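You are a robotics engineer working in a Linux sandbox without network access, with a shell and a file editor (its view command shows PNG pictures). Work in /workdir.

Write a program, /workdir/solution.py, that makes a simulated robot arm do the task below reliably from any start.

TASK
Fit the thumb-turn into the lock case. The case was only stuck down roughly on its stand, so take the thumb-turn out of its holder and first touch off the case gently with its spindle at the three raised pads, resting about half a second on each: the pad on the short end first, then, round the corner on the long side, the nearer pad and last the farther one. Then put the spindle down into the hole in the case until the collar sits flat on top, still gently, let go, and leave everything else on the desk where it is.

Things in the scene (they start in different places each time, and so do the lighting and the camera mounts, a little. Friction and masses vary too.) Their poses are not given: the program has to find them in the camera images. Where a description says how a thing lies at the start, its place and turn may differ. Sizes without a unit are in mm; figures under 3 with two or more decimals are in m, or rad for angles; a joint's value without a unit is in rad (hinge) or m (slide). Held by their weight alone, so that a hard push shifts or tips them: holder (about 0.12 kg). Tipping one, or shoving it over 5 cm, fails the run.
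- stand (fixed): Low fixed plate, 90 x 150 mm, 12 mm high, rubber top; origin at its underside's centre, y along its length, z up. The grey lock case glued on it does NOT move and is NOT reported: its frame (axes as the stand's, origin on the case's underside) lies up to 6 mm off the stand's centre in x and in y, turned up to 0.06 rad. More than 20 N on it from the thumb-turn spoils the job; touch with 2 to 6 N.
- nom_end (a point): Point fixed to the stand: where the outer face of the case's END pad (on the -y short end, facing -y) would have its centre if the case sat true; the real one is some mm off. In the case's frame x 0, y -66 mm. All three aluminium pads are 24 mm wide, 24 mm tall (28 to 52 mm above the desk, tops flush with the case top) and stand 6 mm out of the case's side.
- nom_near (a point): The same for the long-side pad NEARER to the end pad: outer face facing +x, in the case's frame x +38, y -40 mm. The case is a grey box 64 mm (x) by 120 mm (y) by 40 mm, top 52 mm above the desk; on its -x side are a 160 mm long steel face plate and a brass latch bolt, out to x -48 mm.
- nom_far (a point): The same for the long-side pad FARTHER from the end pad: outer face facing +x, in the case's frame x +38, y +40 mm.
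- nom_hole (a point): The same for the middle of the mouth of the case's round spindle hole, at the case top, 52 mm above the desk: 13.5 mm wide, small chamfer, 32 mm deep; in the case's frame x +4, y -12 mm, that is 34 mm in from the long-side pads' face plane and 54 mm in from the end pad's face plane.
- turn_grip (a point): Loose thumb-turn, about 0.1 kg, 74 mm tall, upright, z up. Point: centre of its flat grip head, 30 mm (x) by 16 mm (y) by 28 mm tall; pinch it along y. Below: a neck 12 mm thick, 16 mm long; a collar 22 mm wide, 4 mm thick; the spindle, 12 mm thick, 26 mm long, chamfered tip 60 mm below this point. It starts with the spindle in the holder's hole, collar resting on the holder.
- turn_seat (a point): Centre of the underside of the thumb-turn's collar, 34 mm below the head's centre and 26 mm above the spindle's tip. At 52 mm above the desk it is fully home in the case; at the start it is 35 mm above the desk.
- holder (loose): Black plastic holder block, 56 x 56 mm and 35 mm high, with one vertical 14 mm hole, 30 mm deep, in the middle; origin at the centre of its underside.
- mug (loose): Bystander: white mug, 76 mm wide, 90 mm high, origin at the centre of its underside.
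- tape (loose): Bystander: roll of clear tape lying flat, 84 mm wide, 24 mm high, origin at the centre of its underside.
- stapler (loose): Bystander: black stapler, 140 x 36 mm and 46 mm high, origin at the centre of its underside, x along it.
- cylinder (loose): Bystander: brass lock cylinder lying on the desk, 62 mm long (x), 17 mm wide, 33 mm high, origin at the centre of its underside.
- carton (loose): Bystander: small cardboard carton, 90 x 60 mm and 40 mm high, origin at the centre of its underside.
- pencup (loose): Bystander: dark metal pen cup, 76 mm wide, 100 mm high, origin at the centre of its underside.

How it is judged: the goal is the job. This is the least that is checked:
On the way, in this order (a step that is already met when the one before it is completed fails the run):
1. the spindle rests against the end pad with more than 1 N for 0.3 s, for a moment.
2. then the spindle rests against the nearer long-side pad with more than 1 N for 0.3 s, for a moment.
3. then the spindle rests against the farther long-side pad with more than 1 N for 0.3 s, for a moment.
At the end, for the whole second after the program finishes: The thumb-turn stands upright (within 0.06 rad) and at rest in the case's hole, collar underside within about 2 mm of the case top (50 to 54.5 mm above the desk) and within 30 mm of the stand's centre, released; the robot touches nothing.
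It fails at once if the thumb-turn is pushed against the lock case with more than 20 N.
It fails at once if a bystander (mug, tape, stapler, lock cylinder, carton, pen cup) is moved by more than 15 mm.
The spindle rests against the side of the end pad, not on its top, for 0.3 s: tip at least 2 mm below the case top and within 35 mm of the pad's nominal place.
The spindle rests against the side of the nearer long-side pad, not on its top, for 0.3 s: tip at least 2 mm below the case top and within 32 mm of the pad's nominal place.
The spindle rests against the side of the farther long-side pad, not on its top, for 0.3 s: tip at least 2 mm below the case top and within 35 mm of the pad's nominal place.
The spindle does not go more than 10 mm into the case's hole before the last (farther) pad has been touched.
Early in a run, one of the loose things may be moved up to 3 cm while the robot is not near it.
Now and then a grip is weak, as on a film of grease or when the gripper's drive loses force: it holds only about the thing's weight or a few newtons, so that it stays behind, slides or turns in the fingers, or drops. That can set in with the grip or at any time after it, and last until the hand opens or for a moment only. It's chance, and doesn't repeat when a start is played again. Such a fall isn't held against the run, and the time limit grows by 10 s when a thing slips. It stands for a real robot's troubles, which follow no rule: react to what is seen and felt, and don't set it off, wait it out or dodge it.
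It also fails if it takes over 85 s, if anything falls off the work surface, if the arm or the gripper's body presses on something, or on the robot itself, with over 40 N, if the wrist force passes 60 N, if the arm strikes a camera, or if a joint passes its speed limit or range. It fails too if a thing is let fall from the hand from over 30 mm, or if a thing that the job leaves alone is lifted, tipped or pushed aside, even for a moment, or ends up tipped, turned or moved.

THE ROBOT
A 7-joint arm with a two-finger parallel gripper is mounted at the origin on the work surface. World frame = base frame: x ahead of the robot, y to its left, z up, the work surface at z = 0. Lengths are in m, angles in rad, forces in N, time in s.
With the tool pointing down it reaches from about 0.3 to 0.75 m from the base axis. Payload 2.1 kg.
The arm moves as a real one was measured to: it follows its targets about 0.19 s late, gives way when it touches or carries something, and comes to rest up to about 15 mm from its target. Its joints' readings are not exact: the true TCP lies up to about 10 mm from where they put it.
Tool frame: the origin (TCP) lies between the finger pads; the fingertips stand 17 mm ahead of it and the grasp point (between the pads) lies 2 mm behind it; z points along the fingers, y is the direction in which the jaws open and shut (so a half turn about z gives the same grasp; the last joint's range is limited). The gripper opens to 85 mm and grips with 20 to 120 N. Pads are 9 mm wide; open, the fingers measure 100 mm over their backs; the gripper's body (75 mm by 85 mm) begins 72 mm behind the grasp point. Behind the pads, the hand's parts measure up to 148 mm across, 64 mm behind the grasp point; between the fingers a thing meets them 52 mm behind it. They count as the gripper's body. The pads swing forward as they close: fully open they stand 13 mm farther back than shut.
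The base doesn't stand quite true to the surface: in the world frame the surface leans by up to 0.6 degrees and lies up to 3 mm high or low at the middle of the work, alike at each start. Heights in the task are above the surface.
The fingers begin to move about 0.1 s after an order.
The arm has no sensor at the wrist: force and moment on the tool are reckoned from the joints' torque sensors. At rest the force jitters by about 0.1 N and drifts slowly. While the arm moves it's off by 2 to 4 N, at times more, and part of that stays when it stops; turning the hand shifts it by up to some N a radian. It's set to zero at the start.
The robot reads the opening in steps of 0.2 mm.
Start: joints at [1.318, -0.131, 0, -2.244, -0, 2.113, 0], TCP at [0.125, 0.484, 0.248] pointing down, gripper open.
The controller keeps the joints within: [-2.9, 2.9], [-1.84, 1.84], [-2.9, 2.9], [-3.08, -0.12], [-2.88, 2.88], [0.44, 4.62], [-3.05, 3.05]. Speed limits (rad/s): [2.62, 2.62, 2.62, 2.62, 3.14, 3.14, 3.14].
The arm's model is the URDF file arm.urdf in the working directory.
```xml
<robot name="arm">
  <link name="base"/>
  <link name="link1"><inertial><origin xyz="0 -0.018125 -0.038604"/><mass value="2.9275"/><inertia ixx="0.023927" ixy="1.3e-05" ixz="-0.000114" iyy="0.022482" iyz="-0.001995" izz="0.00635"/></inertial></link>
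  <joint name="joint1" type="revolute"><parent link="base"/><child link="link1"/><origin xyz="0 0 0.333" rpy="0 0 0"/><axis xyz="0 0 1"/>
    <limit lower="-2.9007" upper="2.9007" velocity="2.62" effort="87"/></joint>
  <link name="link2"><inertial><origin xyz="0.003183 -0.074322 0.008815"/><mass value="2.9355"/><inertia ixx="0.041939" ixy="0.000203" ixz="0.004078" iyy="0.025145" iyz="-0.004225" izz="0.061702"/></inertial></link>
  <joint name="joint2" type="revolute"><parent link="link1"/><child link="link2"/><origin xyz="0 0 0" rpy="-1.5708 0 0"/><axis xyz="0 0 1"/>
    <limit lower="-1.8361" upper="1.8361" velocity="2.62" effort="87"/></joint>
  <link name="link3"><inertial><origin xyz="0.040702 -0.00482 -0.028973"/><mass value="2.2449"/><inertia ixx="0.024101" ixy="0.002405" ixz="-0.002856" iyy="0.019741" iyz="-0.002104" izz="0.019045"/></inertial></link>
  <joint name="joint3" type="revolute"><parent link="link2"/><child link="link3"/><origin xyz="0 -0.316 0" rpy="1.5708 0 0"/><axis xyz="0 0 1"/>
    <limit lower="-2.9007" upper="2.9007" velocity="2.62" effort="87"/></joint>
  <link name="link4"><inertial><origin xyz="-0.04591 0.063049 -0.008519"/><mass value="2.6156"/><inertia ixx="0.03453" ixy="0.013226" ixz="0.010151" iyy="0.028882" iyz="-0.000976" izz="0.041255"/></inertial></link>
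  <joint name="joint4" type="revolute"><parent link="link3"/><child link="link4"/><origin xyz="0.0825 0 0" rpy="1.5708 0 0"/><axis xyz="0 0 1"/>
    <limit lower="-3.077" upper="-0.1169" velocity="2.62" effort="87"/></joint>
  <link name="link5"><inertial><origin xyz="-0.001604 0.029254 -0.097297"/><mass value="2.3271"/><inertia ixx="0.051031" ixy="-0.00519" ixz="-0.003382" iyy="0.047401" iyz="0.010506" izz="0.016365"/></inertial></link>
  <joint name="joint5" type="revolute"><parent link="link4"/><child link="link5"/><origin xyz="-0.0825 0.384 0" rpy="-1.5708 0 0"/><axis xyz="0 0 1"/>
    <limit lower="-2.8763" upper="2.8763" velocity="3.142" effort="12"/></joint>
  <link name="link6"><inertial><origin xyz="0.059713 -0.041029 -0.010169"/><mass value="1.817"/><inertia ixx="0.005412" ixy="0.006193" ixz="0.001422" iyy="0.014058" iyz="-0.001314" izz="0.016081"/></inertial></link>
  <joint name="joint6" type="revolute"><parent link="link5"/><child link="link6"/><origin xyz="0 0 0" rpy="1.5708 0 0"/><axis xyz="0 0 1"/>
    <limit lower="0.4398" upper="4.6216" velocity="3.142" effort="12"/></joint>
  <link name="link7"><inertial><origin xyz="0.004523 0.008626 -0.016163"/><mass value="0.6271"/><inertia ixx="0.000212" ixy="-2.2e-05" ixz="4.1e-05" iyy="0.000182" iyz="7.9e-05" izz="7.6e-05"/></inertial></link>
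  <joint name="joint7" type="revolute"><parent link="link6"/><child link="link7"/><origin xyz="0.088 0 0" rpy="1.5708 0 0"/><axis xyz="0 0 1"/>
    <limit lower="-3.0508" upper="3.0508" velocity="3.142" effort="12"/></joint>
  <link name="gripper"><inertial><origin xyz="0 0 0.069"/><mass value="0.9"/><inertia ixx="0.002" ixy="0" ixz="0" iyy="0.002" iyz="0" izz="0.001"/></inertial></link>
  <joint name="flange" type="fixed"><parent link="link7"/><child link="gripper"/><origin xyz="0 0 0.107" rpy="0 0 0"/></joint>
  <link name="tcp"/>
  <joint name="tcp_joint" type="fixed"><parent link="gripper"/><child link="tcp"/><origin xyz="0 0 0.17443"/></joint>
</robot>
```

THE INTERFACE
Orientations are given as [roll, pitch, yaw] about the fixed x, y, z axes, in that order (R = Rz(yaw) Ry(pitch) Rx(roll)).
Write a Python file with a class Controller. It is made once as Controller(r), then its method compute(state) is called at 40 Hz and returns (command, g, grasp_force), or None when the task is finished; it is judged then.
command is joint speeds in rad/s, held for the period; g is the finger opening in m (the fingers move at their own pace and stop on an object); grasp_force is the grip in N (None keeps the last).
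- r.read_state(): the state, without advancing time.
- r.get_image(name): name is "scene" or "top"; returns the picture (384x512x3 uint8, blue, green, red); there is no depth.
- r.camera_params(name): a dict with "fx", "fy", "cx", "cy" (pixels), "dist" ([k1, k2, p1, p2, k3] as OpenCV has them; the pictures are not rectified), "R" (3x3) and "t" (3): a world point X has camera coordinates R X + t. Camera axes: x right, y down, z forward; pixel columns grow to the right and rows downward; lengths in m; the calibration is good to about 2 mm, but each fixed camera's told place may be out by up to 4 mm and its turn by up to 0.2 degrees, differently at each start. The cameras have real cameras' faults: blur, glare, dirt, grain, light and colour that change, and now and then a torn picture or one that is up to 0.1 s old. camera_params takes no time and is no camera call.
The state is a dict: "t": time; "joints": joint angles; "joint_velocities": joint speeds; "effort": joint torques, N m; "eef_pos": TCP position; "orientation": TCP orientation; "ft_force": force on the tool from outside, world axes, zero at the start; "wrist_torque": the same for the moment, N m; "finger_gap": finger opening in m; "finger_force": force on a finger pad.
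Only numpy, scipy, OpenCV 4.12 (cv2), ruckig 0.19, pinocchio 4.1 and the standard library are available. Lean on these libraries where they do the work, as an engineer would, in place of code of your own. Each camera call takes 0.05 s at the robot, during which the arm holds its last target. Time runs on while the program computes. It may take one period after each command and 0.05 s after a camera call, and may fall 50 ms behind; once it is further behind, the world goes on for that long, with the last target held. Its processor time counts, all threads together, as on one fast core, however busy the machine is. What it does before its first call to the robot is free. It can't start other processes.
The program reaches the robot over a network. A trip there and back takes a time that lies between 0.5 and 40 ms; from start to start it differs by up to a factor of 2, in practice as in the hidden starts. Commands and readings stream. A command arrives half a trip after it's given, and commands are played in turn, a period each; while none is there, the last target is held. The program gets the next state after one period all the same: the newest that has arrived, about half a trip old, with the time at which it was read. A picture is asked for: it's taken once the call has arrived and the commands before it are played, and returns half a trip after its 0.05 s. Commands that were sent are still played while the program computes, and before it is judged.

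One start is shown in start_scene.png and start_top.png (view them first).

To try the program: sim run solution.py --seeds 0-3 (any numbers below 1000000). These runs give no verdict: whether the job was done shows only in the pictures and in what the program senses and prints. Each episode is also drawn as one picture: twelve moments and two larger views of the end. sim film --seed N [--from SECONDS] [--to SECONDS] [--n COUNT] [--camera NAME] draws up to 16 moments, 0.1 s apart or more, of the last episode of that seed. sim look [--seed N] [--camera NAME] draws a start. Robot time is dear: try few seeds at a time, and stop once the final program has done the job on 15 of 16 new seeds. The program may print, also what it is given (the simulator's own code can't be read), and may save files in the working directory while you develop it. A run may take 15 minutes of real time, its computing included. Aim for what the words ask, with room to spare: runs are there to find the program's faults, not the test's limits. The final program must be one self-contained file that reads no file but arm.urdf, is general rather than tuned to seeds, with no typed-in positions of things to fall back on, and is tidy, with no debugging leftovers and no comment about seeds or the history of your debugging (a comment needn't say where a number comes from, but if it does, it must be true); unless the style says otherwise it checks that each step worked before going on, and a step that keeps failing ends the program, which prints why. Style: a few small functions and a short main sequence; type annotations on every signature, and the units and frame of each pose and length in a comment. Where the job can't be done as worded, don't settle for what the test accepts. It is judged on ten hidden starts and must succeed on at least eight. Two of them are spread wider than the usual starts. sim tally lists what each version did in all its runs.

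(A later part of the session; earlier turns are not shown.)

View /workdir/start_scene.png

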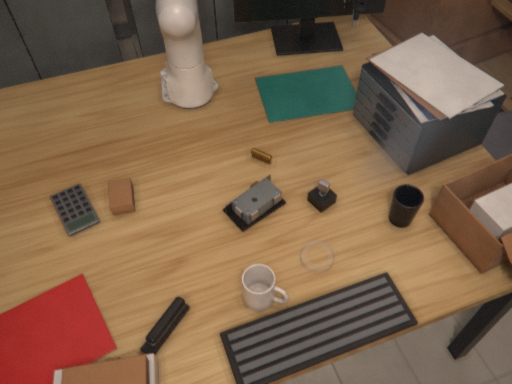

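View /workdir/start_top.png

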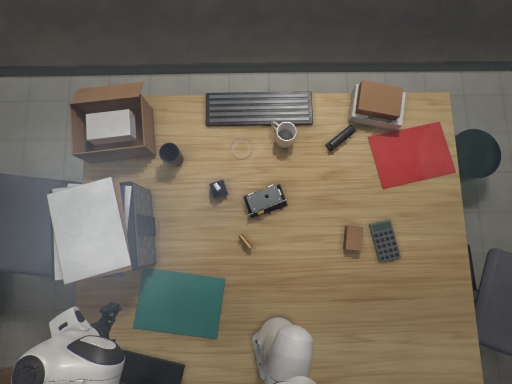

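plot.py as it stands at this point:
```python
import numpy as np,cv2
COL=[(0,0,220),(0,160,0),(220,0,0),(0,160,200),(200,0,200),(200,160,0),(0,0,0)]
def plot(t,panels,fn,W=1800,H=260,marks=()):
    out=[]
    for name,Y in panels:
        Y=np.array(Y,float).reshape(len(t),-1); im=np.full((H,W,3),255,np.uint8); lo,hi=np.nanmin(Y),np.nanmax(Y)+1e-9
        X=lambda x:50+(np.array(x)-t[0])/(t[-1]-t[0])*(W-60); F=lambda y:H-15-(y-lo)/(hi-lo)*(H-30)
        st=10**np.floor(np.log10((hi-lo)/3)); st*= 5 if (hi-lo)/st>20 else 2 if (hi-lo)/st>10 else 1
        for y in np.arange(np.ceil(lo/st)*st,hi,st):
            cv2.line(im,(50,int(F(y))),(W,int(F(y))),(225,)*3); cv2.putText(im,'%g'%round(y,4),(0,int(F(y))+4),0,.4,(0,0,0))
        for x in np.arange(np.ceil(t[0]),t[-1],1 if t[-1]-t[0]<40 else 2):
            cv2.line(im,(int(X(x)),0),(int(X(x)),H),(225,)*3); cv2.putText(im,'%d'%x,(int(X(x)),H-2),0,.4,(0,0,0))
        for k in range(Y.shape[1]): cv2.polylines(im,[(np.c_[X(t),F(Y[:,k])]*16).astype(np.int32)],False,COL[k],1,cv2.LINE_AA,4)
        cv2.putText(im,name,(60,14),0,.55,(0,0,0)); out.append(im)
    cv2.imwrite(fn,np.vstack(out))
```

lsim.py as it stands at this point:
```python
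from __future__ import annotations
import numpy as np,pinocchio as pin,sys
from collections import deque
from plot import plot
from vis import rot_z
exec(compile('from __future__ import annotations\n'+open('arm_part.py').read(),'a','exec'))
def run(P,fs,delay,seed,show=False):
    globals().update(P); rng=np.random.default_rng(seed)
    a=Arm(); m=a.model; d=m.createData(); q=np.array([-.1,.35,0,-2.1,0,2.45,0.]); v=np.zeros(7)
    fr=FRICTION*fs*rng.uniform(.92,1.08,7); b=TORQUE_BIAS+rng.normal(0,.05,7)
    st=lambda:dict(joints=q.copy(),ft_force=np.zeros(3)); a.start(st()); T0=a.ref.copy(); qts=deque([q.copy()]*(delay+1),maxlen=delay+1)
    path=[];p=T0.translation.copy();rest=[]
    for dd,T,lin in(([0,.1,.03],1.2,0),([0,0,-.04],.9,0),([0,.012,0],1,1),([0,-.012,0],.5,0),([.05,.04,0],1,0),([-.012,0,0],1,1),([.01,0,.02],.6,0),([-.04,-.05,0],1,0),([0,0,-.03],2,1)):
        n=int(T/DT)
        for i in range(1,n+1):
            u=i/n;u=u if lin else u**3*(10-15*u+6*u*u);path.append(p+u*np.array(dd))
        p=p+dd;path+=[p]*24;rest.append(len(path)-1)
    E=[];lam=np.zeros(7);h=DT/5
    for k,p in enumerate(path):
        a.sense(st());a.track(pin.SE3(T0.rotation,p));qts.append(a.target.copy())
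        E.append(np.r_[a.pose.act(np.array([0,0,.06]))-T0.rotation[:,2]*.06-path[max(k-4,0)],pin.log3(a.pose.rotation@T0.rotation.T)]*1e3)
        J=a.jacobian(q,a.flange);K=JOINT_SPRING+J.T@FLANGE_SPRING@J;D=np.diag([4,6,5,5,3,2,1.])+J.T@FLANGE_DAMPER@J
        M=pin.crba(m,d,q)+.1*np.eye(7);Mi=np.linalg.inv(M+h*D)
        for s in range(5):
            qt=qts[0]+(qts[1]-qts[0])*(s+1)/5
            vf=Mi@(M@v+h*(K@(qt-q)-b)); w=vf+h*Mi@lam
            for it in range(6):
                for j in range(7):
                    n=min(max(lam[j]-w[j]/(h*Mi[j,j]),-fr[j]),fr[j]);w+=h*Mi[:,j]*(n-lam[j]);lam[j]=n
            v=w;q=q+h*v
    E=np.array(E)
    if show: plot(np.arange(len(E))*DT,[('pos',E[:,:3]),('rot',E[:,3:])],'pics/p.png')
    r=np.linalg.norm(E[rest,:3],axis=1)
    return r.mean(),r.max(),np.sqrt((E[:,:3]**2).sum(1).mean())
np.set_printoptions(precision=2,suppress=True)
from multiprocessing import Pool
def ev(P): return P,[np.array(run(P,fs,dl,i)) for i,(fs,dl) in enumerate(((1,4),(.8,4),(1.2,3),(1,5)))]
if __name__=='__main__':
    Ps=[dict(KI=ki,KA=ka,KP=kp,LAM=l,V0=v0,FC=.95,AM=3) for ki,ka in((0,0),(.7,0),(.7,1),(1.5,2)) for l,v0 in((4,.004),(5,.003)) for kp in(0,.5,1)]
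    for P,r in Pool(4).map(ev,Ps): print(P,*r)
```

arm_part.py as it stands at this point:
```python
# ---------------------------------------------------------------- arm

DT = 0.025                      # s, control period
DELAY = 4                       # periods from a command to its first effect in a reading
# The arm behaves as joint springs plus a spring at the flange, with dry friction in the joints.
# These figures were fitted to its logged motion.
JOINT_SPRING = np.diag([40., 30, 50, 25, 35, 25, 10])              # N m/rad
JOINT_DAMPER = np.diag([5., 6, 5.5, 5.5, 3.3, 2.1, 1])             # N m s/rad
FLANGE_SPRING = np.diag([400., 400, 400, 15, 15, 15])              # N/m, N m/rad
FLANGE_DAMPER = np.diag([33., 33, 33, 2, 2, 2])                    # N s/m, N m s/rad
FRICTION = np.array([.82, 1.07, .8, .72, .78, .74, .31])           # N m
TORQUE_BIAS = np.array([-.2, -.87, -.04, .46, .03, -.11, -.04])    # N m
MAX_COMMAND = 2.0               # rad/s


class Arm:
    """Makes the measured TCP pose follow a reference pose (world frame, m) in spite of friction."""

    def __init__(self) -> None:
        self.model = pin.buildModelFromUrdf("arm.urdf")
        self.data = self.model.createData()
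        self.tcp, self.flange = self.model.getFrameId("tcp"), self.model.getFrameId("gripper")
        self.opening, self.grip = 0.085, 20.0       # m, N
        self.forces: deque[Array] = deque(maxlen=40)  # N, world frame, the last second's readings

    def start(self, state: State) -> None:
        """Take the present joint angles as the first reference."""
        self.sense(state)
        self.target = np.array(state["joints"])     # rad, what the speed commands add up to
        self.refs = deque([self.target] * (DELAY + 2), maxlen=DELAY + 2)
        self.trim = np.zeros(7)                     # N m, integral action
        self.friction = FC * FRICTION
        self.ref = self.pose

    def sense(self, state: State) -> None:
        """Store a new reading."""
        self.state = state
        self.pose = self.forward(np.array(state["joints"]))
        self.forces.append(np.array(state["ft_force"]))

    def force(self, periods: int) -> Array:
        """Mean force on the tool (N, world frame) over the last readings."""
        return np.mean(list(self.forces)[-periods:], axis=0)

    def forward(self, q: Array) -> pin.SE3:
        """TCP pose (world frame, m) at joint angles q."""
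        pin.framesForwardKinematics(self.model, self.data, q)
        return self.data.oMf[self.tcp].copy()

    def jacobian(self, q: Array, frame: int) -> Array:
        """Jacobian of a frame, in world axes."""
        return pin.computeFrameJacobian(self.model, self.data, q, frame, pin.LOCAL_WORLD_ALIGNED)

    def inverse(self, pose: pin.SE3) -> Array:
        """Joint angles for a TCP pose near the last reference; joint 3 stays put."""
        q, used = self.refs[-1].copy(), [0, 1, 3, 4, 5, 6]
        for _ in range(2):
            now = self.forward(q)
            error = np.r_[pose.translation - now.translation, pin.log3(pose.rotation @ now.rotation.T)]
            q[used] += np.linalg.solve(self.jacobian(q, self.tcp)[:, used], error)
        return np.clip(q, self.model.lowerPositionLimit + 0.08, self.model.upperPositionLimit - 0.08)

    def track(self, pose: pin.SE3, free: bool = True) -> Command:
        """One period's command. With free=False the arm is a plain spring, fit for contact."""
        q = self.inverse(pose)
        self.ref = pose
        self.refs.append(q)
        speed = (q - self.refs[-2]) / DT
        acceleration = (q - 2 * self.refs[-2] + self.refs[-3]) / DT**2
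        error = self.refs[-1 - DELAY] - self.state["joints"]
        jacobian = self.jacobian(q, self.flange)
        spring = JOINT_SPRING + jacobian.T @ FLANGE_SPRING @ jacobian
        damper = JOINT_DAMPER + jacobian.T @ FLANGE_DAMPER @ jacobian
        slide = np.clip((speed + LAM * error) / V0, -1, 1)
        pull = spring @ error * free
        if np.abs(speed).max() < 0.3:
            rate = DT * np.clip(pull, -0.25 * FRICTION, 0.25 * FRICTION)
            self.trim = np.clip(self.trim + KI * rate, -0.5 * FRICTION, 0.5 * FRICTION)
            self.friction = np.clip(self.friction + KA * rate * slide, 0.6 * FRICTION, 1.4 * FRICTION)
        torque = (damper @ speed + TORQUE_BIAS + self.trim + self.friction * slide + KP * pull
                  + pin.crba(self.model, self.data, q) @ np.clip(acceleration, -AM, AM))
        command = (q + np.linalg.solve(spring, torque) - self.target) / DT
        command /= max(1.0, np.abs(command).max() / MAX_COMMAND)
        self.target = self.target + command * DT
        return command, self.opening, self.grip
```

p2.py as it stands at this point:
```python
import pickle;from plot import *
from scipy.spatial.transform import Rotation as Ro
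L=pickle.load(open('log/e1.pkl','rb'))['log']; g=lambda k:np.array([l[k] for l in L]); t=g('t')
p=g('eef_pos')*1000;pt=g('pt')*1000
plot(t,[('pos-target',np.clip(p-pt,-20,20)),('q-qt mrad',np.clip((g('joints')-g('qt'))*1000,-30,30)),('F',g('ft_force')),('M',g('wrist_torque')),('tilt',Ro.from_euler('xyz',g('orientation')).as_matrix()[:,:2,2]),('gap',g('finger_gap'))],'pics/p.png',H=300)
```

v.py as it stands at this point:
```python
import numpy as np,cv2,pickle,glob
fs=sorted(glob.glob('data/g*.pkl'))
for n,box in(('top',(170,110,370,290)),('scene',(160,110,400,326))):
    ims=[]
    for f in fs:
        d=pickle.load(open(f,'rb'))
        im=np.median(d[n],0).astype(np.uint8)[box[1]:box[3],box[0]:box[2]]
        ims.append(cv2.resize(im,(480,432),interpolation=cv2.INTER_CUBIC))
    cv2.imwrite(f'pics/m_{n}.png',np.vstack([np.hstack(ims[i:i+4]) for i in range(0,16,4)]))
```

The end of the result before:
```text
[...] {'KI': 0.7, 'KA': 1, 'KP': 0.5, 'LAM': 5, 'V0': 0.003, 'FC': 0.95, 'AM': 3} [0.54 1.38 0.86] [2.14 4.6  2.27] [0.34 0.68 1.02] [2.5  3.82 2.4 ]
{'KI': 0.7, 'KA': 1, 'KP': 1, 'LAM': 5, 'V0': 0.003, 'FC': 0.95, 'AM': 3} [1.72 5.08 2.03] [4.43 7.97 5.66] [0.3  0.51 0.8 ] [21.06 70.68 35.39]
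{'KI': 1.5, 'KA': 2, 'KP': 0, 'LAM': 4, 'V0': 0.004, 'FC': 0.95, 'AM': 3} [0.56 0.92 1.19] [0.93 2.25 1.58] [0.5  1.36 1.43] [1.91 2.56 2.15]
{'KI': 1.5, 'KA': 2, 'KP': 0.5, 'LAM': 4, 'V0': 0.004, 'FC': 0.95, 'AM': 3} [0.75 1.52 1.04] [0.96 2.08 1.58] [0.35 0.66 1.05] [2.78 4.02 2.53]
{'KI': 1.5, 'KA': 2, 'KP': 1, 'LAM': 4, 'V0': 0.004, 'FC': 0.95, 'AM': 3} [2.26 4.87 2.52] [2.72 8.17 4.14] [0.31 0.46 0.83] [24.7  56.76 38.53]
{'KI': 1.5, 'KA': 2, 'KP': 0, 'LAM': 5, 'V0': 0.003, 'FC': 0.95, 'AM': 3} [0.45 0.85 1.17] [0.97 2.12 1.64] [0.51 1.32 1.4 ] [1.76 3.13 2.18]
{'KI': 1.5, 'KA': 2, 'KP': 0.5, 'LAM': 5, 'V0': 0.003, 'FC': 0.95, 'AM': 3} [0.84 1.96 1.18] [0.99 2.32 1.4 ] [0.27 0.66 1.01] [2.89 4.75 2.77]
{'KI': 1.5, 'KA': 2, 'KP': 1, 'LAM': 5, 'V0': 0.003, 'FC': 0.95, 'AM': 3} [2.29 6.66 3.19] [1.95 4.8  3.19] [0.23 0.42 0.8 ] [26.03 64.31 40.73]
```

```bash
cd /workdir; cat > a_head.py <<'E'
"""Fit the thumb-turn into the lock case.

The cameras find the case and the holder, the spindle touches off the three pads, and the three
contacts locate the hole. Lengths are in m, angles in rad, forces in N. Frames:
  world  the robot's base frame, as the joint readings give it
  view   the world as one camera's calibration gives it, with the desk at z = 0
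  case   axes of the lock case, origin on the desk under its centre
  tool   origin at the TCP, z along the fingers, y along the jaws' travel
"""
from __future__ import annotations

from collections import deque
from dataclasses import dataclass
from typing import Any, Callable, Generator, Sequence

import cv2
import numpy as np
import pinocchio as pin
import ruckig
from scipy.optimize import least_squares
from scipy.special import expit

cv2.setNumThreads(1)

Array = np.ndarray
State = dict[str, Any]
Command = tuple[Array, float, float]
Steps = Generator[Command, None, Any]       # a piece of the job: yields one command per period

UP = np.array([0., 0, 1])
CASE_TOP = 0.052        # m above the desk
HOLDER_TOP = 0.035      # m above the desk
HEAD_TOP = 0.014        # m above the head's centre
SEAT = 0.034            # m from the head's centre down to the collar's underside
TIP = 0.060             # m from the head's centre down to the spindle's tip
HEAD_THICKNESS = 0.016  # m
SPINDLE_RADIUS = 0.006  # m
FINGERTIP = 0.017       # m ahead of the TCP, jaws shut
HOLE = np.array([0.004, -0.012, CASE_TOP])      # m, case frame
PADS = {                # centre of the face's top edge (m) and outward normal, case frame
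    "end": (np.array([0, -0.066, CASE_TOP]), np.array([0., -1, 0])),
    "near": (np.array([0.038, -0.040, CASE_TOP]), np.array([1., 0, 0])),
    "far": (np.array([0.038, 0.040, CASE_TOP]), np.array([1., 0, 0])),
}


class StepFailed(Exception):
    """A step did not have the effect it should have."""


def rot_z(angle: float) -> Array:
    """Rotation about the vertical by an angle in rad."""
    return pin.utils.rotate("z", float(angle))


def hand_down(position: Array, yaw: float) -> pin.SE3:
    """TCP pose (world frame, m) with the fingers pointing down."""
    return pin.SE3(rot_z(yaw) @ np.diag([1., -1, -1]), np.array(position, float))


def shifted(pose: pin.SE3, offset: Array) -> pin.SE3:
    """A pose moved by an offset (m) in its parent frame."""
    return pin.SE3(pose.rotation, pose.translation + offset)


E
cat > b_vis.py <<'E'
# ---------------------------------------------------------------- vision

WOOD, BLACK, GREY, DARK, METAL, BRASS, SHEEN = np.array([    # rough blue, green, red
    (.40, .56, .72), (.12, .12, .13), (.47, .45, .45), (.20, .22, .26),
    (.72, .70, .72), (.22, .50, .68), (.28, .35, .45)])
GRID = 0.004                                # m, step of the coarse search
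REACH = (0.25, 0.82, -0.50, 0.52)           # m, view frame: x and y limits of the search


@dataclass
class View:
    """A picture (blue, green, red, 0 to 1) and its camera's calibration."""
    image: Array
    params: dict[str, Any]

    def __post_init__(self) -> None:
        p = self.params
        self.centre = -np.transpose(p["R"]) @ p["t"]    # m, view frame
        self.lens = (cv2.Rodrigues(np.array(p["R"]))[0], np.array(p["t"]),
                     np.array([[p["fx"], 0, p["cx"]], [0, p["fy"], p["cy"]], [0, 0, 1]]), np.array(p["dist"]))

    def project(self, points: Array) -> Array:
        """Pixels of points (m, view frame)."""
        return cv2.projectPoints(np.reshape(points, (-1, 3)), *self.lens)[0][:, 0]

    def ray(self, point: Array) -> Array:
        """Unit line of sight to a point (m, view frame)."""
        return (point - self.centre) / np.linalg.norm(point - self.centre)


@dataclass
class Face:
    """A flat face with pairwise parallel edges; corners in m, view frame."""
    corners: Array
    normal: Array
    colour: Array


Model = Callable[[Array], list[Face]]       # parameters -> faces, from back to front


def take_view(robot: Any, name: str) -> View:
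    """The median of three pictures, which drops a torn one and some grain."""
    frames = np.array([robot.get_image(name) for _ in range(3)], np.float32)
    light = frames.mean(axis=(1, 2), keepdims=True)
    return View(np.median(frames * (light.mean(0) / light), axis=0) / 255, robot.camera_params(name))


def rect(x0: float, x1: float, y0: float, y1: float) -> Array:
    """Outline of a rectangle, m."""
    return np.array([[x0, y0], [x1, y0], [x1, y1], [x0, y1]])


def disc(radius: float) -> Array:
    """Outline of an octagon as large as a circle, m."""
    angles = np.arange(8) * np.pi / 4
    return 1.05 * radius * np.c_[np.cos(angles), np.sin(angles)]


def prism(pose: pin.SE3, outline: Array, z0: float, z1: float, top: Array, side: Array) -> list[Face]:
    """Top and sides of an outline drawn out from z0 to z1 (m, in the frame `pose`)."""
    axes, n = pose.rotation, len(outline)
    low, high = (np.c_[outline, np.full(n, z)] @ axes.T + pose.translation for z in (z0, z1))
    faces = [Face(high, axes[:, 2], top)]
    for i in range(n if z1 > z0 else 0):
        dx, dy = outline[i] - outline[i - 1]
        faces.append(Face(np.array([low[i - 1], low[i], high[i], high[i - 1]]), axes @ [dy, -dx, 0], side))
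    return faces


def on_desk(x: float, y: float, yaw: float) -> pin.SE3:
    """Upright frame at x, y (m) on the desk."""
    return pin.SE3(rot_z(yaw), np.array([x, y, 0.]))


def case_model(v: Array) -> list[Face]:
    """Case at x, y, yaw = v[:3] (m, rad, view frame) on a stand that lies v[3:] off."""
    case, body = on_desk(*v[:3]), rect(-.032, .032, -.06, .06)
    faces = prism(on_desk(*(v[:3] + v[3:])), rect(-.045, .045, -.075, .075), 0, .012, BLACK, BLACK)
    faces += prism(case, rect(-.048, -.035, .018, .042), .024, .040, BRASS, BRASS)
    faces += prism(case, rect(-.035, -.032, -.08, .08), .018, CASE_TOP, GREY, DARK)
    lid, *walls = prism(case, body, .012, CASE_TOP, GREY, DARK)
    faces += walls
    for pad in rect(-.012, .012, -.066, -.06), rect(.032, .038, -.052, -.028), rect(.032, .038, .028, .052):
        faces += prism(case, pad, .028, CASE_TOP, METAL, SHEEN)
    return faces + [lid] + prism(case, disc(.0072) + HOLE[:2], CASE_TOP, CASE_TOP, BLACK, BLACK)


def turn_faces(seat: pin.SE3) -> list[Face]:
    """Collar, neck and head of the thumb-turn, given the frame of the collar's underside."""
    return (prism(seat, disc(.011), .004, .004, GREY, SHEEN) + prism(seat, disc(.006), .004, .020, SHEEN, SHEEN)[1:]
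            + prism(seat, rect(-.015, .015, -.008, .008), .020, .048, METAL, SHEEN))


def holder_model(v: Array) -> list[Face]:
    """Holder at x, y (m, view frame) with the head's yaw v[2] and its own yaw v[3]."""
    block = prism(on_desk(v[0], v[1], v[3]), rect(-.028, .028, -.028, .028), 0, HOLDER_TOP, 1.4 * BLACK, BLACK)
    return block + turn_faces(shifted(on_desk(*v[:3]), HOLDER_TOP * UP))


def finger_faces(tcp: pin.SE3, opening: float) -> list[Face]:
    """Both pads and their backings, for a TCP pose (m, view frame) and an opening (m)."""
    tips = tcp * pin.SE3(np.diag([1., -1, -1]), (FINGERTIP - 0.013 * (opening / 0.085)**2) * UP)
    faces = []
    for side in tips, tips * on_desk(0, 0, np.pi):
        faces += prism(side, rect(-.0045, .0045, 0, .0075) + [0, opening / 2], 0, .06, BLACK, BLACK)
        faces += prism(side, rect(-.006, .006, .0075, .0135) + [0, opening / 2], .018, .06, BLACK, BLACK)
    return faces


def window(view: View, points: Array, margin: int) -> tuple[int, ...]:
    """Pixel box x0, y0, x1, y1 round some points (m, view frame)."""
    pixels, size = view.project(points), np.array(view.image.shape[1::-1])
    low = np.clip(pixels.min(0) - margin, 0, size - 8).astype(int)
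    return (*low, *np.clip(pixels.max(0) + margin + 1, low + 8, size).astype(int))


def coverage(view: View, faces: list[Face], box: Sequence[int]) -> Array:
    """Share of each pixel of a box that each face covers; the last layer is the background."""
    x0, y0, x1, y1 = box
    layers = np.zeros((len(faces) + 1, y1 - y0, x1 - x0), np.float32)
    layers[-1] = 1
    pixels = view.project(np.vstack([f.corners for f in faces])) - (x0, y0)
    outlines = np.split(pixels, np.cumsum([len(f.corners) for f in faces]))
    for face, outline, layer in reversed(list(zip(faces, outlines, layers))):
        if face.normal @ (view.centre - face.corners[0]) <= 0:
            continue
        a, b = np.maximum(outline.min(0) - 2, 0).astype(int)
        c, d = np.clip(outline.max(0) + 4, 0, (x1 - x0, y1 - y0)).astype(int)
        edges = np.roll(outline, -1, 0) - outline
        edges /= 0.38 * np.hypot(*edges.T)[:, None] + 1e-9      # edges are blurred by 0.38 pixels
        (ex, ey), (px, py) = edges.T[..., None, None], outline.T[..., None, None]
        inside = expit(ey * (np.arange(a, c) - px) - ex * (np.arange(b, d)[:, None] - py))
        half = len(outline) // 2
        layer[b:d, a:c] = np.minimum(np.clip(inside[:half] + inside[half:] - 1, 0, 1).prod(0), layers[-1, b:d, a:c])
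        layers[-1, b:d, a:c] -= layer[b:d, a:c]
    return layers


def paint(view: View, faces: list[Face], box: Sequence[int]) -> Array:
    """The faces drawn on plain wood."""
    colours = np.array([f.colour for f in faces] + [WOOD], np.float32)
    return np.tensordot(coverage(view, faces, box), colours, (0, 0))


def detail(image: Array) -> Array:
    """Band-passed brightness and warmth, levelled so that shadow, glare and dirt matter little."""
    both = np.dstack([image.mean(2), 1.5 * (image[..., 2] - image[..., 0])])
    band = cv2.GaussianBlur(both, (0, 0), 0.8) - cv2.GaussianBlur(both, (0, 0), 2.5)
    return band / np.sqrt(cv2.GaussianBlur((band**2).sum(2), (0, 0), 6) + 1e-4)[..., None]


def plan_pixels(view: View, xs: Array, ys: Array) -> Array:
    """Pixels of a level grid (m, view frame) at the height of the holder's top."""
    points = np.stack(np.meshgrid(xs, ys, [HOLDER_TOP], indexing="ij"), -1)
    return view.project(points).reshape(len(xs), len(ys), 2).astype(np.float32)


def search(views: list[View], model: Model, shapes: list[tuple], radius: float,
           area: Sequence[float], count: int) -> list[Array]:
    """The best matches (x, y, *shape) of a model of some radius within an area (m, view frame)."""
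    xs, ys, n = np.arange(*area[:2], GRID), np.arange(*area[2:], GRID), int(radius / GRID)
    middle, around = np.array([xs.mean(), ys.mean()]), GRID * np.arange(-n, n + 1)
    score = np.zeros((len(shapes), len(xs), len(ys)), np.float32)
    for view in views:
        whole = plan_pixels(view, xs[0] + GRID * np.arange(-n, len(xs) + n), ys[0] + GRID * np.arange(-n, len(ys) + n))
        plan = detail(cv2.remap(view.image, whole, None, cv2.INTER_LINEAR, borderMode=cv2.BORDER_REPLICATE))
        part = plan_pixels(view, middle[0] + around, middle[1] + around)
        low, high = np.floor(part.min((0, 1))), part.max((0, 1)) + 2
        for k, shape in enumerate(shapes):
            drawn = paint(view, model(np.r_[middle, shape]), np.r_[low, high].astype(int))
            template = detail(cv2.remap(drawn, part - low, None, cv2.INTER_LINEAR))
            score[k] += cv2.matchTemplate(plan, template, cv2.TM_CCOEFF_NORMED)
    best, found = score.max(0), []
    for _ in range(count):
        i, j = np.unravel_index(best.argmax(), best.shape)
        found.append(np.r_[xs[i], ys[j], shapes[score[:, i, j].argmax()]])
        cv2.circle(best, (int(j), int(i)), n // 2, -9, -1)
    return found


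class Patch:
    """The pixels on and round a model, to compare with drawings of it."""

    def __init__(self, view: View, faces: list[Face]) -> None:
        self.view = view
        self.box = x0, y0, x1, y1 = window(view, np.vstack([f.corners for f in faces]), 6)
        self.crop = view.image[y0:y1, x0:x1]
        shape = (coverage(view, faces, self.box)[-1] < 0.5).astype(np.uint8)
        self.mask = cv2.dilate(shape, cv2.getStructuringElement(cv2.MORPH_ELLIPSE, (9, 9))) > 0
        seen = self.crop[self.mask].astype(float)
        self.seen = (seen - seen.mean(0)) / (seen.std(0).mean() + 0.01)
        self.ramp = np.argwhere(self.mask) / self.mask.shape - 0.5
        self.weight = np.ones((len(seen), 1))

    def error(self, faces: list[Face]) -> Array:
        """What is left of the pixels when the light and each face's tint are fitted."""
        cover = coverage(self.view, faces, self.box)[:, self.mask].T.astype(float)
        drawn = cover @ np.array([f.colour for f in faces] + [WOOD])
        drawn -= drawn.mean(0)
        rest = self.seen - drawn * np.maximum((drawn * self.seen).sum(0) / ((drawn**2).sum(0) + 1e-9), 0)
        basis = np.c_[cover, cover[:, -1:] * self.ramp]
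        weighted = (basis * self.weight).T
        return rest - basis @ np.linalg.solve(weighted @ basis + 0.7 * np.eye(len(weighted)), weighted @ rest)

    def likeness(self, faces: list[Face]) -> float:
        """Correlation of the picture's detail with the drawing's."""
        pair = [detail(image)[self.mask].ravel() for image in (self.crop, paint(self.view, faces, self.box))]
        return float(np.corrcoef(pair)[0, 1])


def refine(view: View, model: Model, guess: Array, spread: Array) -> tuple[Array, float]:
    """Model parameters fitted to a picture, and their likeness; `spread` is the guess's likely error."""
    patch = Patch(view, model(guess))
    origin = guess - 10 * spread        # keeps the unknowns near 10, so that relative steps are even

    def residuals(u: Array) -> Array:
        return np.r_[(patch.error(model(origin + u * spread)) * np.sqrt(patch.weight)).ravel(), 0.15 * (u - 10)]

    u = np.full(len(guess), 10.)
    for _ in range(2):
        u = least_squares(residuals, u, diff_step=0.005, max_nfev=7, xtol=1e-3, ftol=3e-3, x_scale=0.2).x
        miss = np.linalg.norm(patch.error(model(origin + u * spread)), axis=1, keepdims=True)
        patch.weight = 1 / (1 + (miss / (3 * np.median(miss) + 1e-9))**2)
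    return origin + u * spread, patch.likeness(model(origin + u * spread))


def best_fit(views: list[View], model: Model, guesses: list[Array], spread: Array, name: str) -> Array:
    """Parameters, a row per view, of the first guess that fits very well, or else of the best."""
    tried = []
    for guess in guesses:
        fits, scores = zip(*(refine(view, model, guess, spread) for view in views))
        tried.append((np.mean(scores), np.array(fits)))
        if tried[-1][0] > 0.74:
            break
    score, fits = max(tried, key=lambda entry: entry[0])
    if score < 0.45:
        raise StepFailed(f"the {name} is not to be seen (likeness {score:.2f})")
    return fits


def find_case(views: list[View]) -> Array:
    """x, y, yaw of the case (m, rad), a row per view."""
    shapes = [(yaw, 0, 0, 0) for yaw in np.arange(-16, 16) * np.pi / 16]
    guesses = search(views, case_model, shapes, 0.095, REACH, 3)
    guesses.insert(1, guesses[0] + [0, 0, np.pi, 0, 0, 0])
    return best_fit(views, case_model, guesses, np.array([.005, .005, .1, .004, .004, .04]), "lock case")[:, :3]


HOLDER_SPREAD = np.array([.005, .005, .3, .3])      # m, m, rad, rad


def find_holder(views: list[View]) -> Array:
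    """x, y, head yaw and yaw of the loaded holder (m, rad), a row per view."""
    shapes = [(head, yaw) for head in np.arange(3) * np.pi / 3 for yaw in np.arange(4) * np.pi / 8]
    guesses = search(views, holder_model, shapes, 0.056, REACH, 5)
    fits = best_fit(views, holder_model, guesses, HOLDER_SPREAD, "thumb-turn in its holder")
    yaws, cost = np.arange(-9, 9) * np.pi / 18, 0
    for view, fit in zip(views, fits):
        patch = Patch(view, holder_model(fit))
        cost += np.log([(patch.error(holder_model(np.r_[fit[:2], yaw, fit[3]]))**2).sum() for yaw in yaws])
    fits[:, 2] = yaws[np.argmin(cost)]
    return np.array([refine(view, holder_model, fit, HOLDER_SPREAD)[0] for view, fit in zip(views, fits)])


def find_holder_again(view: View, last: Array) -> Array:
    """The holder's parameters (m, rad, view frame) in a new picture; it may have been shifted."""
    area = np.repeat(last[:2], 2) + [-.04, .04, -.04, .04]
    guesses = search([view], holder_model, [tuple(last[2:])], 0.056, area, 1)
    return best_fit([view], holder_model, guesses, HOLDER_SPREAD, "thumb-turn in its holder")[0]


def finger_window(view: View, tcp: pin.SE3, opening: float, margin: int) -> tuple[int, ...]:
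    """Pixel box round the lower part of both fingers, for a TCP pose (m, view frame)."""
    corners = [tcp.act(np.array([0, y * (opening / 2 + 0.012), z])) for y in (-1, 1) for z in (-0.010, 0.020)]
    return window(view, np.array(corners), margin)


def find_fingers(view: View, backdrop: View, tcp: pin.SE3, opening: float) -> Array:
    """How far (m, view frame, across the line of sight) the fingers are seen from a TCP pose."""
    zoom, ray = 4, view.ray(tcp.translation)
    x0, y0, x1, y1 = finger_window(view, tcp, opening, 12)
    now, before = (v.image[y0:y1, x0:x1].mean(2) + 0.03 for v in (view, backdrop))
    box = np.add(finger_window(view, tcp, opening, 3), [0, 3, 0, 0])
    drawn = coverage(view, finger_faces(tcp, opening), box)[-1]
    seen, drawn = (cv2.resize(i, None, fx=zoom, fy=zoom, interpolation=cv2.INTER_CUBIC) for i in (now / before, drawn))
    _, score, _, corner = cv2.minMaxLoc(cv2.matchTemplate(seen, drawn, cv2.TM_CCOEFF_NORMED))
    if score < 0.6:
        raise StepFailed(f"the fingers are not to be seen (likeness {score:.2f})")
    pixels_per_m = (view.project(tcp.translation + 1e-3 * np.eye(3)) - view.project(tcp.translation)).T / 1e-3
    return np.linalg.solve(np.vstack([pixels_per_m, ray]), np.r_[np.divide(corner, zoom) + (x0, y0) - box[:2], 0])


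E
python - <<'E'
s=open('arm_part.py').read()
i=s.index('    def track')
s=s[:i].replace("        self.friction = FC * FRICTION\n","")+'''    def lag(self) -> Array:
        """How far (m, world frame) the TCP is behind where it should be by now."""
        return self.forward(self.refs[-DELAY]).translation - self.pose.translation

    def track(self, pose: pin.SE3, give: Array = np.zeros(3)) -> Command:
        """One period's command. Along the unit vector `give` the arm stays a plain spring."""
        q = self.inverse(pose)
        self.ref = pose
        self.refs.append(q)
        speed = (q - self.refs[-2]) / DT
        acceleration = np.clip((q - 2 * self.refs[-2] + self.refs[-3]) / DT**2, -3, 3)
        error = self.refs[-1 - DELAY] - self.state["joints"]
        at_flange, at_tcp = self.jacobian(q, self.flange), self.jacobian(q, self.tcp)
        spring = JOINT_SPRING + at_flange.T @ FLANGE_SPRING @ at_flange
        damper = JOINT_DAMPER + at_flange.T @ FLANGE_DAMPER @ at_flange
        yielded = np.linalg.pinv(at_tcp[:, MOVING])[:, :3] @ give * (give @ at_tcp[:3] @ error)
        pull = spring @ error - spring[:, MOVING] @ yielded
        if np.abs(speed).max() < 0.3:
            self.trim += 0.7 * DT * np.clip(pull, -FRICTION / 4, FRICTION / 4)
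            self.trim = np.clip(self.trim, -FRICTION / 2, FRICTION / 2)
        sliding = np.clip((speed + 4 * error) / 0.004, -1, 1)
        torque = (pin.crba(self.model, self.data, q) @ acceleration + damper @ speed + TORQUE_BIAS
                  + 0.95 * FRICTION * sliding + 0.3 * pull + self.trim)
        command = (q + np.linalg.solve(spring, torque) - self.target) / DT
        command /= max(1.0, np.abs(command).max() / MAX_COMMAND)
        self.target = self.target + command * DT
        return command, self.opening, self.grip


def hold(arm: Arm, seconds: float, give: Array = np.zeros(3)) -> Steps:
    """Keep the reference where it is."""
    for _ in range(round(seconds / DT)):
        yield arm.track(arm.ref, give)


def move(arm: Arm, goal: pin.SE3, speed: float = 0.3, give: Array = np.zeros(3)) -> Steps:
    """Go straight to a TCP pose (world frame, m) at up to `speed` (m/s)."""
    start = arm.ref
    line, turn = goal.translation - start.translation, pin.log3(goal.rotation @ start.rotation.T)
    plan, profile = ruckig.InputParameter(1), ruckig.Trajectory(1)
    length = max(np.linalg.norm(line), 0.25 * np.linalg.norm(turn), 1e-6)     # a rad counts as 0.25 m
    plan.current_position, plan.target_position = [0.], [length]
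    plan.max_velocity, plan.max_acceleration, plan.max_jerk = [speed], [0.6], [3.]
    ruckig.Ruckig(1).calculate(plan, profile)
    for time in np.arange(DT, profile.duration + DT, DT):
        share = profile.at_time(time)[0][0] / length
        yield arm.track(pin.SE3(pin.exp3(share * turn) @ start.rotation, start.translation + share * line), give)


def settle(arm: Arm, tolerance: float, patience: float = 1.5) -> Steps:
    """Wait until the TCP has kept within `tolerance` (m) of the reference, at most `patience` s."""
    calm = 0
    for _ in range(round(patience / DT)):
        yield arm.track(arm.ref)
        calm = calm + 1 if np.linalg.norm(arm.ref.translation - arm.pose.translation) < tolerance else 0
        if calm >= 6:
            return


'''
s=s.replace("q, used = self.refs[-1].copy(), [0, 1, 3, 4, 5, 6]","q = self.refs[-1].copy()").replace("used]","MOVING]").replace("MAX_COMMAND = 2.0               # rad/s","MAX_COMMAND = 2.0               # rad/s\nMOVING = [0, 1, 3, 4, 5, 6]     # the joints that are used").replace("; joint 3 stays put","")
open('c_arm.py','w').write(s)
E
cat > d_task.py <<'E'
# ---------------------------------------------------------------- job
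OPEN=0.045
def note(*a): print(*a)
def snap(tag): pass
def press(arm, direction, travel, force, speed=0.012):
    start=arm.ref; zero=[arm.force(8)]; 
    for k in range(int(travel/speed/DT)):
        yield arm.track(shifted(arm.ref,direction*speed*DT),direction)
        lag=arm.lag()@direction
        if lag<0.001: zero.append(arm.force(1))
        felt=-(arm.force(4)-np.mean(zero[-30:],0))@direction
        if lag>force/650 or (felt>force+1.5 and lag>0.002):
            return np.mean(zero[-30:],0)
    raise StepFailed('nothing touched')

def job(robot, arm):
    views=[take_view(robot,n) for n in('scene','top')]
    case=find_case(views); holder=find_holder(views); note('case',case,'holder',holder)
    scene=views[0]
    head=np.r_[holder[0,:2],HOLDER_TOP+SEAT]
    ray=scene.ray(head); yaw=np.arctan2(-ray[1],-ray[0])
    spots=[hand_down(head+rot_z(yaw)@[-.02,s,.07],yaw) for s in (0,-.04,.04,-.08,.08)]
    def clutter(p):
        x0,y0,x1,y1=finger_window(scene,p,OPEN,8); g=scene.image[y0:y1,x0:x1].mean(2); return 1-np.percentile(g,3)/np.percentile(g,90)+2*np.linalg.norm(p.translation-head)
    spot=min(spots,key=clutter)
    arm.opening=OPEN
    yield from hold(arm,DT)
    yield from move(arm,shifted(spot,UP*.09),.4)
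    yield from move(arm,spot)
    yield from settle(arm,.001)
    v=take_view(robot,'scene'); snap('sight')
    across=find_fingers(v,scene,arm.pose,arm.state['finger_gap']); ray=v.ray(arm.pose.translation)
    h=find_holder_again(v,holder[0]); note('across',across*1e3,'holder',h)
    head=np.r_[h[:2],HOLDER_TOP+SEAT]; hyaw=holder[:,2].mean()
    arm.opening=0
    yield from hold(arm,DT)
    off=across-ray*across[2]/ray[2]/2
    yield from move(arm,hand_down(head-off+UP*(HEAD_TOP+FINGERTIP+.014),hyaw))
    yield from settle(arm,.001,.5); snap('above')
    z=yield from press(arm,-UP,.035,2.5,.015)
    yield from hold(arm,.2,UP)
    dz=head[2]+HEAD_TOP+FINGERTIP-arm.pose.translation[2]
    off=across+ray*(dz-across[2])/ray[2]; note('off',off*1e3,'F',arm.force(8)-z)
    snap('tap')
    yield from move(arm,hand_down(head-off+UP*(HEAD_TOP+FINGERTIP+.005),hyaw),give=UP)
    arm.opening=.04
    yield from hold(arm,.3)
    yield from move(arm,hand_down(head-off,hyaw),.08)
    yield from settle(arm,.0007); snap('pre')
    arm.grip=80
    for g in np.linspace(.04,.01,24):
        arm.opening=g; yield from hold(arm,DT)
    arm.opening=0
    yield from hold(arm,.5); snap('grip')
    note('gap',arm.state['finger_gap'],arm.state['finger_force'])
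    tip=arm.pose.rotation.T@(-TIP*UP)
    off=head-arm.pose.translation
    yield from move(arm,shifted(arm.ref,UP*.035),.06)
    yield from move(arm,shifted(arm.ref,UP*.025))
    yield from settle(arm,.001,.5); snap('lift')
    cyaw=case[:,2].mean()
    C=shifted(on_desk(*((case[:,:2]-holder[:,:2]).mean(0)+holder[0,:2]),cyaw),-off)
    def at(p): 
        P=hand_down(C.act(np.array(p,float)),cyaw); return shifted(P,-P.rotation@tip)
    hits=[]
    for name,(c,n) in PADS.items():
        p=c+n*(SPINDLE_RADIUS+.011)-UP*.012
        if name=='end':
            yield from move(arm,at(p+UP*.03)); yield from settle(arm,.001,.5); snap('hover')
        if name=='near': yield from move(arm,at([.046,-.08,p[2]]),.1)
        yield from move(arm,at(p),.1); yield from settle(arm,.001,.5)
        N=C.rotation@n
        z=yield from press(arm,-N,.035,4)
        yield from hold(arm,.6,N)
        hit=C.actInv(arm.pose.act(tip)); hits.append(hit)
        note(name,'%.1f'%arm.state['t'],(hit-c-n*SPINDLE_RADIUS)*1e3,'F',C.rotation.T@(arm.force(16)-z),'lag',arm.lag()@N*1e3,arm.state['finger_gap']); snap(name)
        yield from move(arm,at(hit+n*.008),.1,N)
    e,a,b=hits; ang=np.arctan2(-(b-a)[0],(b-a)[1]); R=rot_z(ang); note('ang',ang)
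    hole=R@[(R.T@(a+b)/2)[0]-.040,(R.T@e)[1]+.060,CASE_TOP]
    yield from move(arm,shifted(arm.ref,UP*.024),.1)
    yield from move(arm,at(hole+UP*.010),.1); yield from settle(arm,.0004); snap('overhole')
    z=yield from press(arm,-UP,.055,4)
    yield from hold(arm,.3,UP)
    note('in',(C.actInv(arm.pose.act(tip))-hole)*1e3,arm.force(8)-z); snap('in')
    yield from move(arm,shifted(arm.ref,-UP*(arm.lag()[2]+.001)),give=UP)
    arm.opening=.04
    yield from hold(arm,.5)
    yield from move(arm,shifted(arm.ref,UP*.08)); yield from hold(arm,.3); snap('end')

class Controller:
    def __init__(self, r):
        self.arm=Arm(); self.arm.start(r.read_state()); self.steps=job(r,self.arm)
    def compute(self,state):
        self.arm.sense(state)
        try: return next(self.steps,None)
        except StepFailed as e: print('stopped:',e)
E
cat > z_dev.py <<'E'

import pickle,os
np.set_printoptions(precision=3,suppress=True,linewidth=200)
_C=Controller; LOG=dict(log=[],pics=[])
def snap(tag):
    LOG['pics'].append(dict(tag=tag,st=LOG['log'][-1],scene=[_r.get_image('scene')]))
_tv=take_view
def take_view(robot,name):
    v=_tv(robot,name); LOG.setdefault('views',[]).append((name,(v.image*255).clip(0,255).round().astype(np.uint8),LOG['log'][-1] if LOG['log'] else None)); return v
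class Controller(_C):
    def __init__(s,r):
        global _r; _r=r; super().__init__(r)
    def compute(s,st):
        c=None
        try: c=super().compute(st)
        finally:
            LOG['log'].append(dict(st,ref=s.arm.ref.homogeneous,lag=s.arm.lag(),trim=s.arm.trim.copy(),qt=s.arm.target,open=s.arm.opening))
            if c is None:
                LOG['cams']={n:_r.camera_params(n) for n in('scene','top')}
                fn='log/r%05d.pkl'%(abs(LOG['cams']['top']['t'][0])*1e6%1e5); pickle.dump(LOG,open(fn,'wb')); print(fn)
        return c
E
cat > show.py <<'E'
import pickle,sys;from plot import *
from parts import *
d=pickle.load(open(sys.argv[1],'rb'));L=d['log'];g=lambda k:np.array([l[k] for l in L]); t=g('t')
m=(t>float(sys.argv[2]))&(t<float(sys.argv[3])) if len(sys.argv)>3 else t>4
plot(t[m],[('lag',np.clip(g('lag')*1e3,-9,9)[m]),('F',g('ft_force')[m]),('z',g('eef_pos')[m,2].clip(0,.16)*1e3),('gap',g('finger_gap')[m].clip(.01,.02)*1e3),('ff',g('finger_force')[m])],'pics/p.png',H=240)
c=View(np.zeros((384,512,3)),d['cams']['scene']);ims=[];h=32;S=380
for p in d['pics']:
    u,v=c.project(p['st']['eef_pos'])[0]; M=np.array([[1,0,-u+h],[0,1,-v+h*.7]])*S/(2*h)
    im=cv2.warpAffine(p['scene'][0],M,(S,S),flags=cv2.INTER_CUBIC); cv2.putText(im,p['tag']+' %.1f'%p['st']['t'],(5,20),0,.7,(0,255,0),2); ims.append(im)
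if ims:
  while len(ims)%5: ims.append(ims[0]*0)
  cv2.imwrite('pics/s.png',np.vstack([np.hstack(ims[i:i+5]) for i in range(0,len(ims),5)]))
E
cat > mk.sh <<'E'
cat a_head.py b_vis.py c_arm.py d_task.py > parts.py; cat parts.py z_dev.py > dev.py
E
sh mk.sh; cat > tv2.py <<'E'
from parts import *
import pickle,glob,time
np.set_printoptions(precision=3,suppress=True,linewidth=200)
for f in sorted(glob.glob('data/g*.pkl')):
    d=pickle.load(open(f,'rb'))
    views=[View((np.median(d[n][:3],0)/255).astype(np.float32),d[n+'_p']) for n in('scene','top')]
    t=time.process_time();c=find_case(views);h=find_holder(views);print(f,c.ravel(),h.ravel(),round(time.process_time()-t,1))
d=pickle.load(open('log/e1.pkl','rb'));V=lambda k:View((np.mean(d['pics'][k]['scene'],0)/255).astype(np.float32),d['cams']['scene'])
for k in (1,2,3,6):
    st=d['pics'][k]['st'];print(find_fingers(V(k),V(0),pin.SE3(pin.rpy.rpyToMatrix(st['orientation']),st['eef_pos']),st['finger_gap'])*1e3)
E
OMP_NUM_THREADS=1 python tv2.py && sim run dev.py --seeds 1
```

```text
data/g000.pkl [ 0.626 -0.069  0.421  0.635 -0.068  0.424] [ 0.604  0.172 -0.543  0.847  0.613  0.169 -0.556  0.869] 2.8
data/g001.pkl [ 0.614 -0.061 -0.057  0.609 -0.055 -0.061] [0.589 0.119 0.065 0.066 0.584 0.125 0.109 0.123] 1.8
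data/g002.pkl [ 0.493 -0.115  0.161  0.492 -0.117  0.153] [ 0.492  0.177 -0.158  1.32   0.491  0.177 -0.142  1.322] 1.8
data/g003.pkl [ 0.55   0.024 -0.135  0.55   0.022 -0.144] [ 0.627  0.291 -0.043 -0.081  0.628  0.288 -0.009 -0.09 ] 1.7
data/g004.pkl [ 0.455  0.01  -0.456  0.454  0.013 -0.46 ] [ 0.409  0.241 -0.069  1.309  0.409  0.244 -0.023  1.365] 1.8
data/g005.pkl [ 0.552 -0.103 -0.641  0.557 -0.106 -0.639] [0.452 0.138 0.746 0.561 0.456 0.136 0.662 0.528] 1.9
data/g006.pkl [ 0.613 -0.074 -0.1    0.609 -0.075 -0.089] [ 0.573  0.379 -0.029  0.268  0.568  0.377  0.016  0.274] 1.8
data/g007.pkl [ 0.414 -0.1   -0.039  0.416 -0.104 -0.036] [ 0.603  0.273 -0.167  1.37   0.603  0.271 -0.156  1.344] 2.0
data/g008.pkl [0.54  0.032 0.437 0.533 0.032 0.432] [ 0.469  0.187 -0.367  1.263  0.462  0.188 -0.401  1.243] 3.6
data/g009.pkl [ 0.632 -0.043  0.623  0.638 -0.045  0.619] [ 0.485  0.188 -0.569  0.836  0.492  0.184 -0.527  0.844] 1.7
data/g010.pkl [ 0.65  -0.118 -0.081  0.647 -0.122 -0.078] [ 0.532  0.259  0.166 -0.127  0.53   0.254  0.183 -0.063] 2.9
data/g011.pkl [ 0.607 -0.015  0.388  0.605 -0.013  0.396] [ 0.408  0.236 -0.649  1.069  0.406  0.239 -0.664  1.061] 2.1
data/g012.pkl [ 0.538  0.105 -0.337  0.533  0.107 -0.334] [0.599 0.325 0.024 0.129 0.593 0.328 0.087 0.11 ] 2.0
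data/g013.pkl [ 0.536 -0.052 -0.358  0.538 -0.051 -0.357] [0.63  0.346 0.249 0.343 0.631 0.349 0.237 0.331] 2.0
data/g014.pkl [ 0.571 -0.136  0.398  0.57  -0.136  0.397] [ 0.439  0.189 -0.719  1.198  0.439  0.188 -0.702  1.213] 1.9
data/g015.pkl [ 0.542 -0.022 -0.183  0.54  -0.021 -0.188] [0.623 0.257 0.601 0.41  0.62  0.259 0.658 0.371] 2.1
[-1.038  2.966  1.983]
[-1.608  3.35   2.368]
[-2.05   3.54   2.745]
[-1.61   3.348  2.361]
seed 1: ran (37.22 s, 1.22 s of it while the program computed)
  peaks (forces smoothed over 0.04 s; joint_speed as a share of its limit): {'wrist_N': 4.23, 'joint_speed': 0.35}
  printed:
    case [[ 0.614 -0.061 -0.057]
     [ 0.609 -0.055 -0.061]] holder [[0.589 0.119 0.065 0.066]
     [0.584 0.125 0.109 0.123]]
    across [-1.176  3.172  1.974] holder [0.589 0.119 0.057 0.065]
    off [-6.328  5.617 -5.025] F [-2.037 -0.935  2.918]
    gap 0.013338 78.30480922435527
    end 16.9 [  0.422  -3.137 -13.165] F [-1.4   -4.342  0.065] lag -7.1248562866243255 0.013338
    near 21.6 [ -2.762  -0.214 -11.926] F [ 4.04  -1.241 -0.489] lag -6.945440626590169 0.013338
    far 25.8 [ -1.477  -0.238 -11.875] F [ 3.832  0.749 -0.465] lag -7.033673984374733 0.013338
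    ang -0.01606054028957713
    in [  0.888  -0.266 -25.26 ] [-1.185  0.226  3.397]
    log/r75396.pkl
seed 1 drawn, picture: /workdir/pics/film_18_1.png
1 run
```

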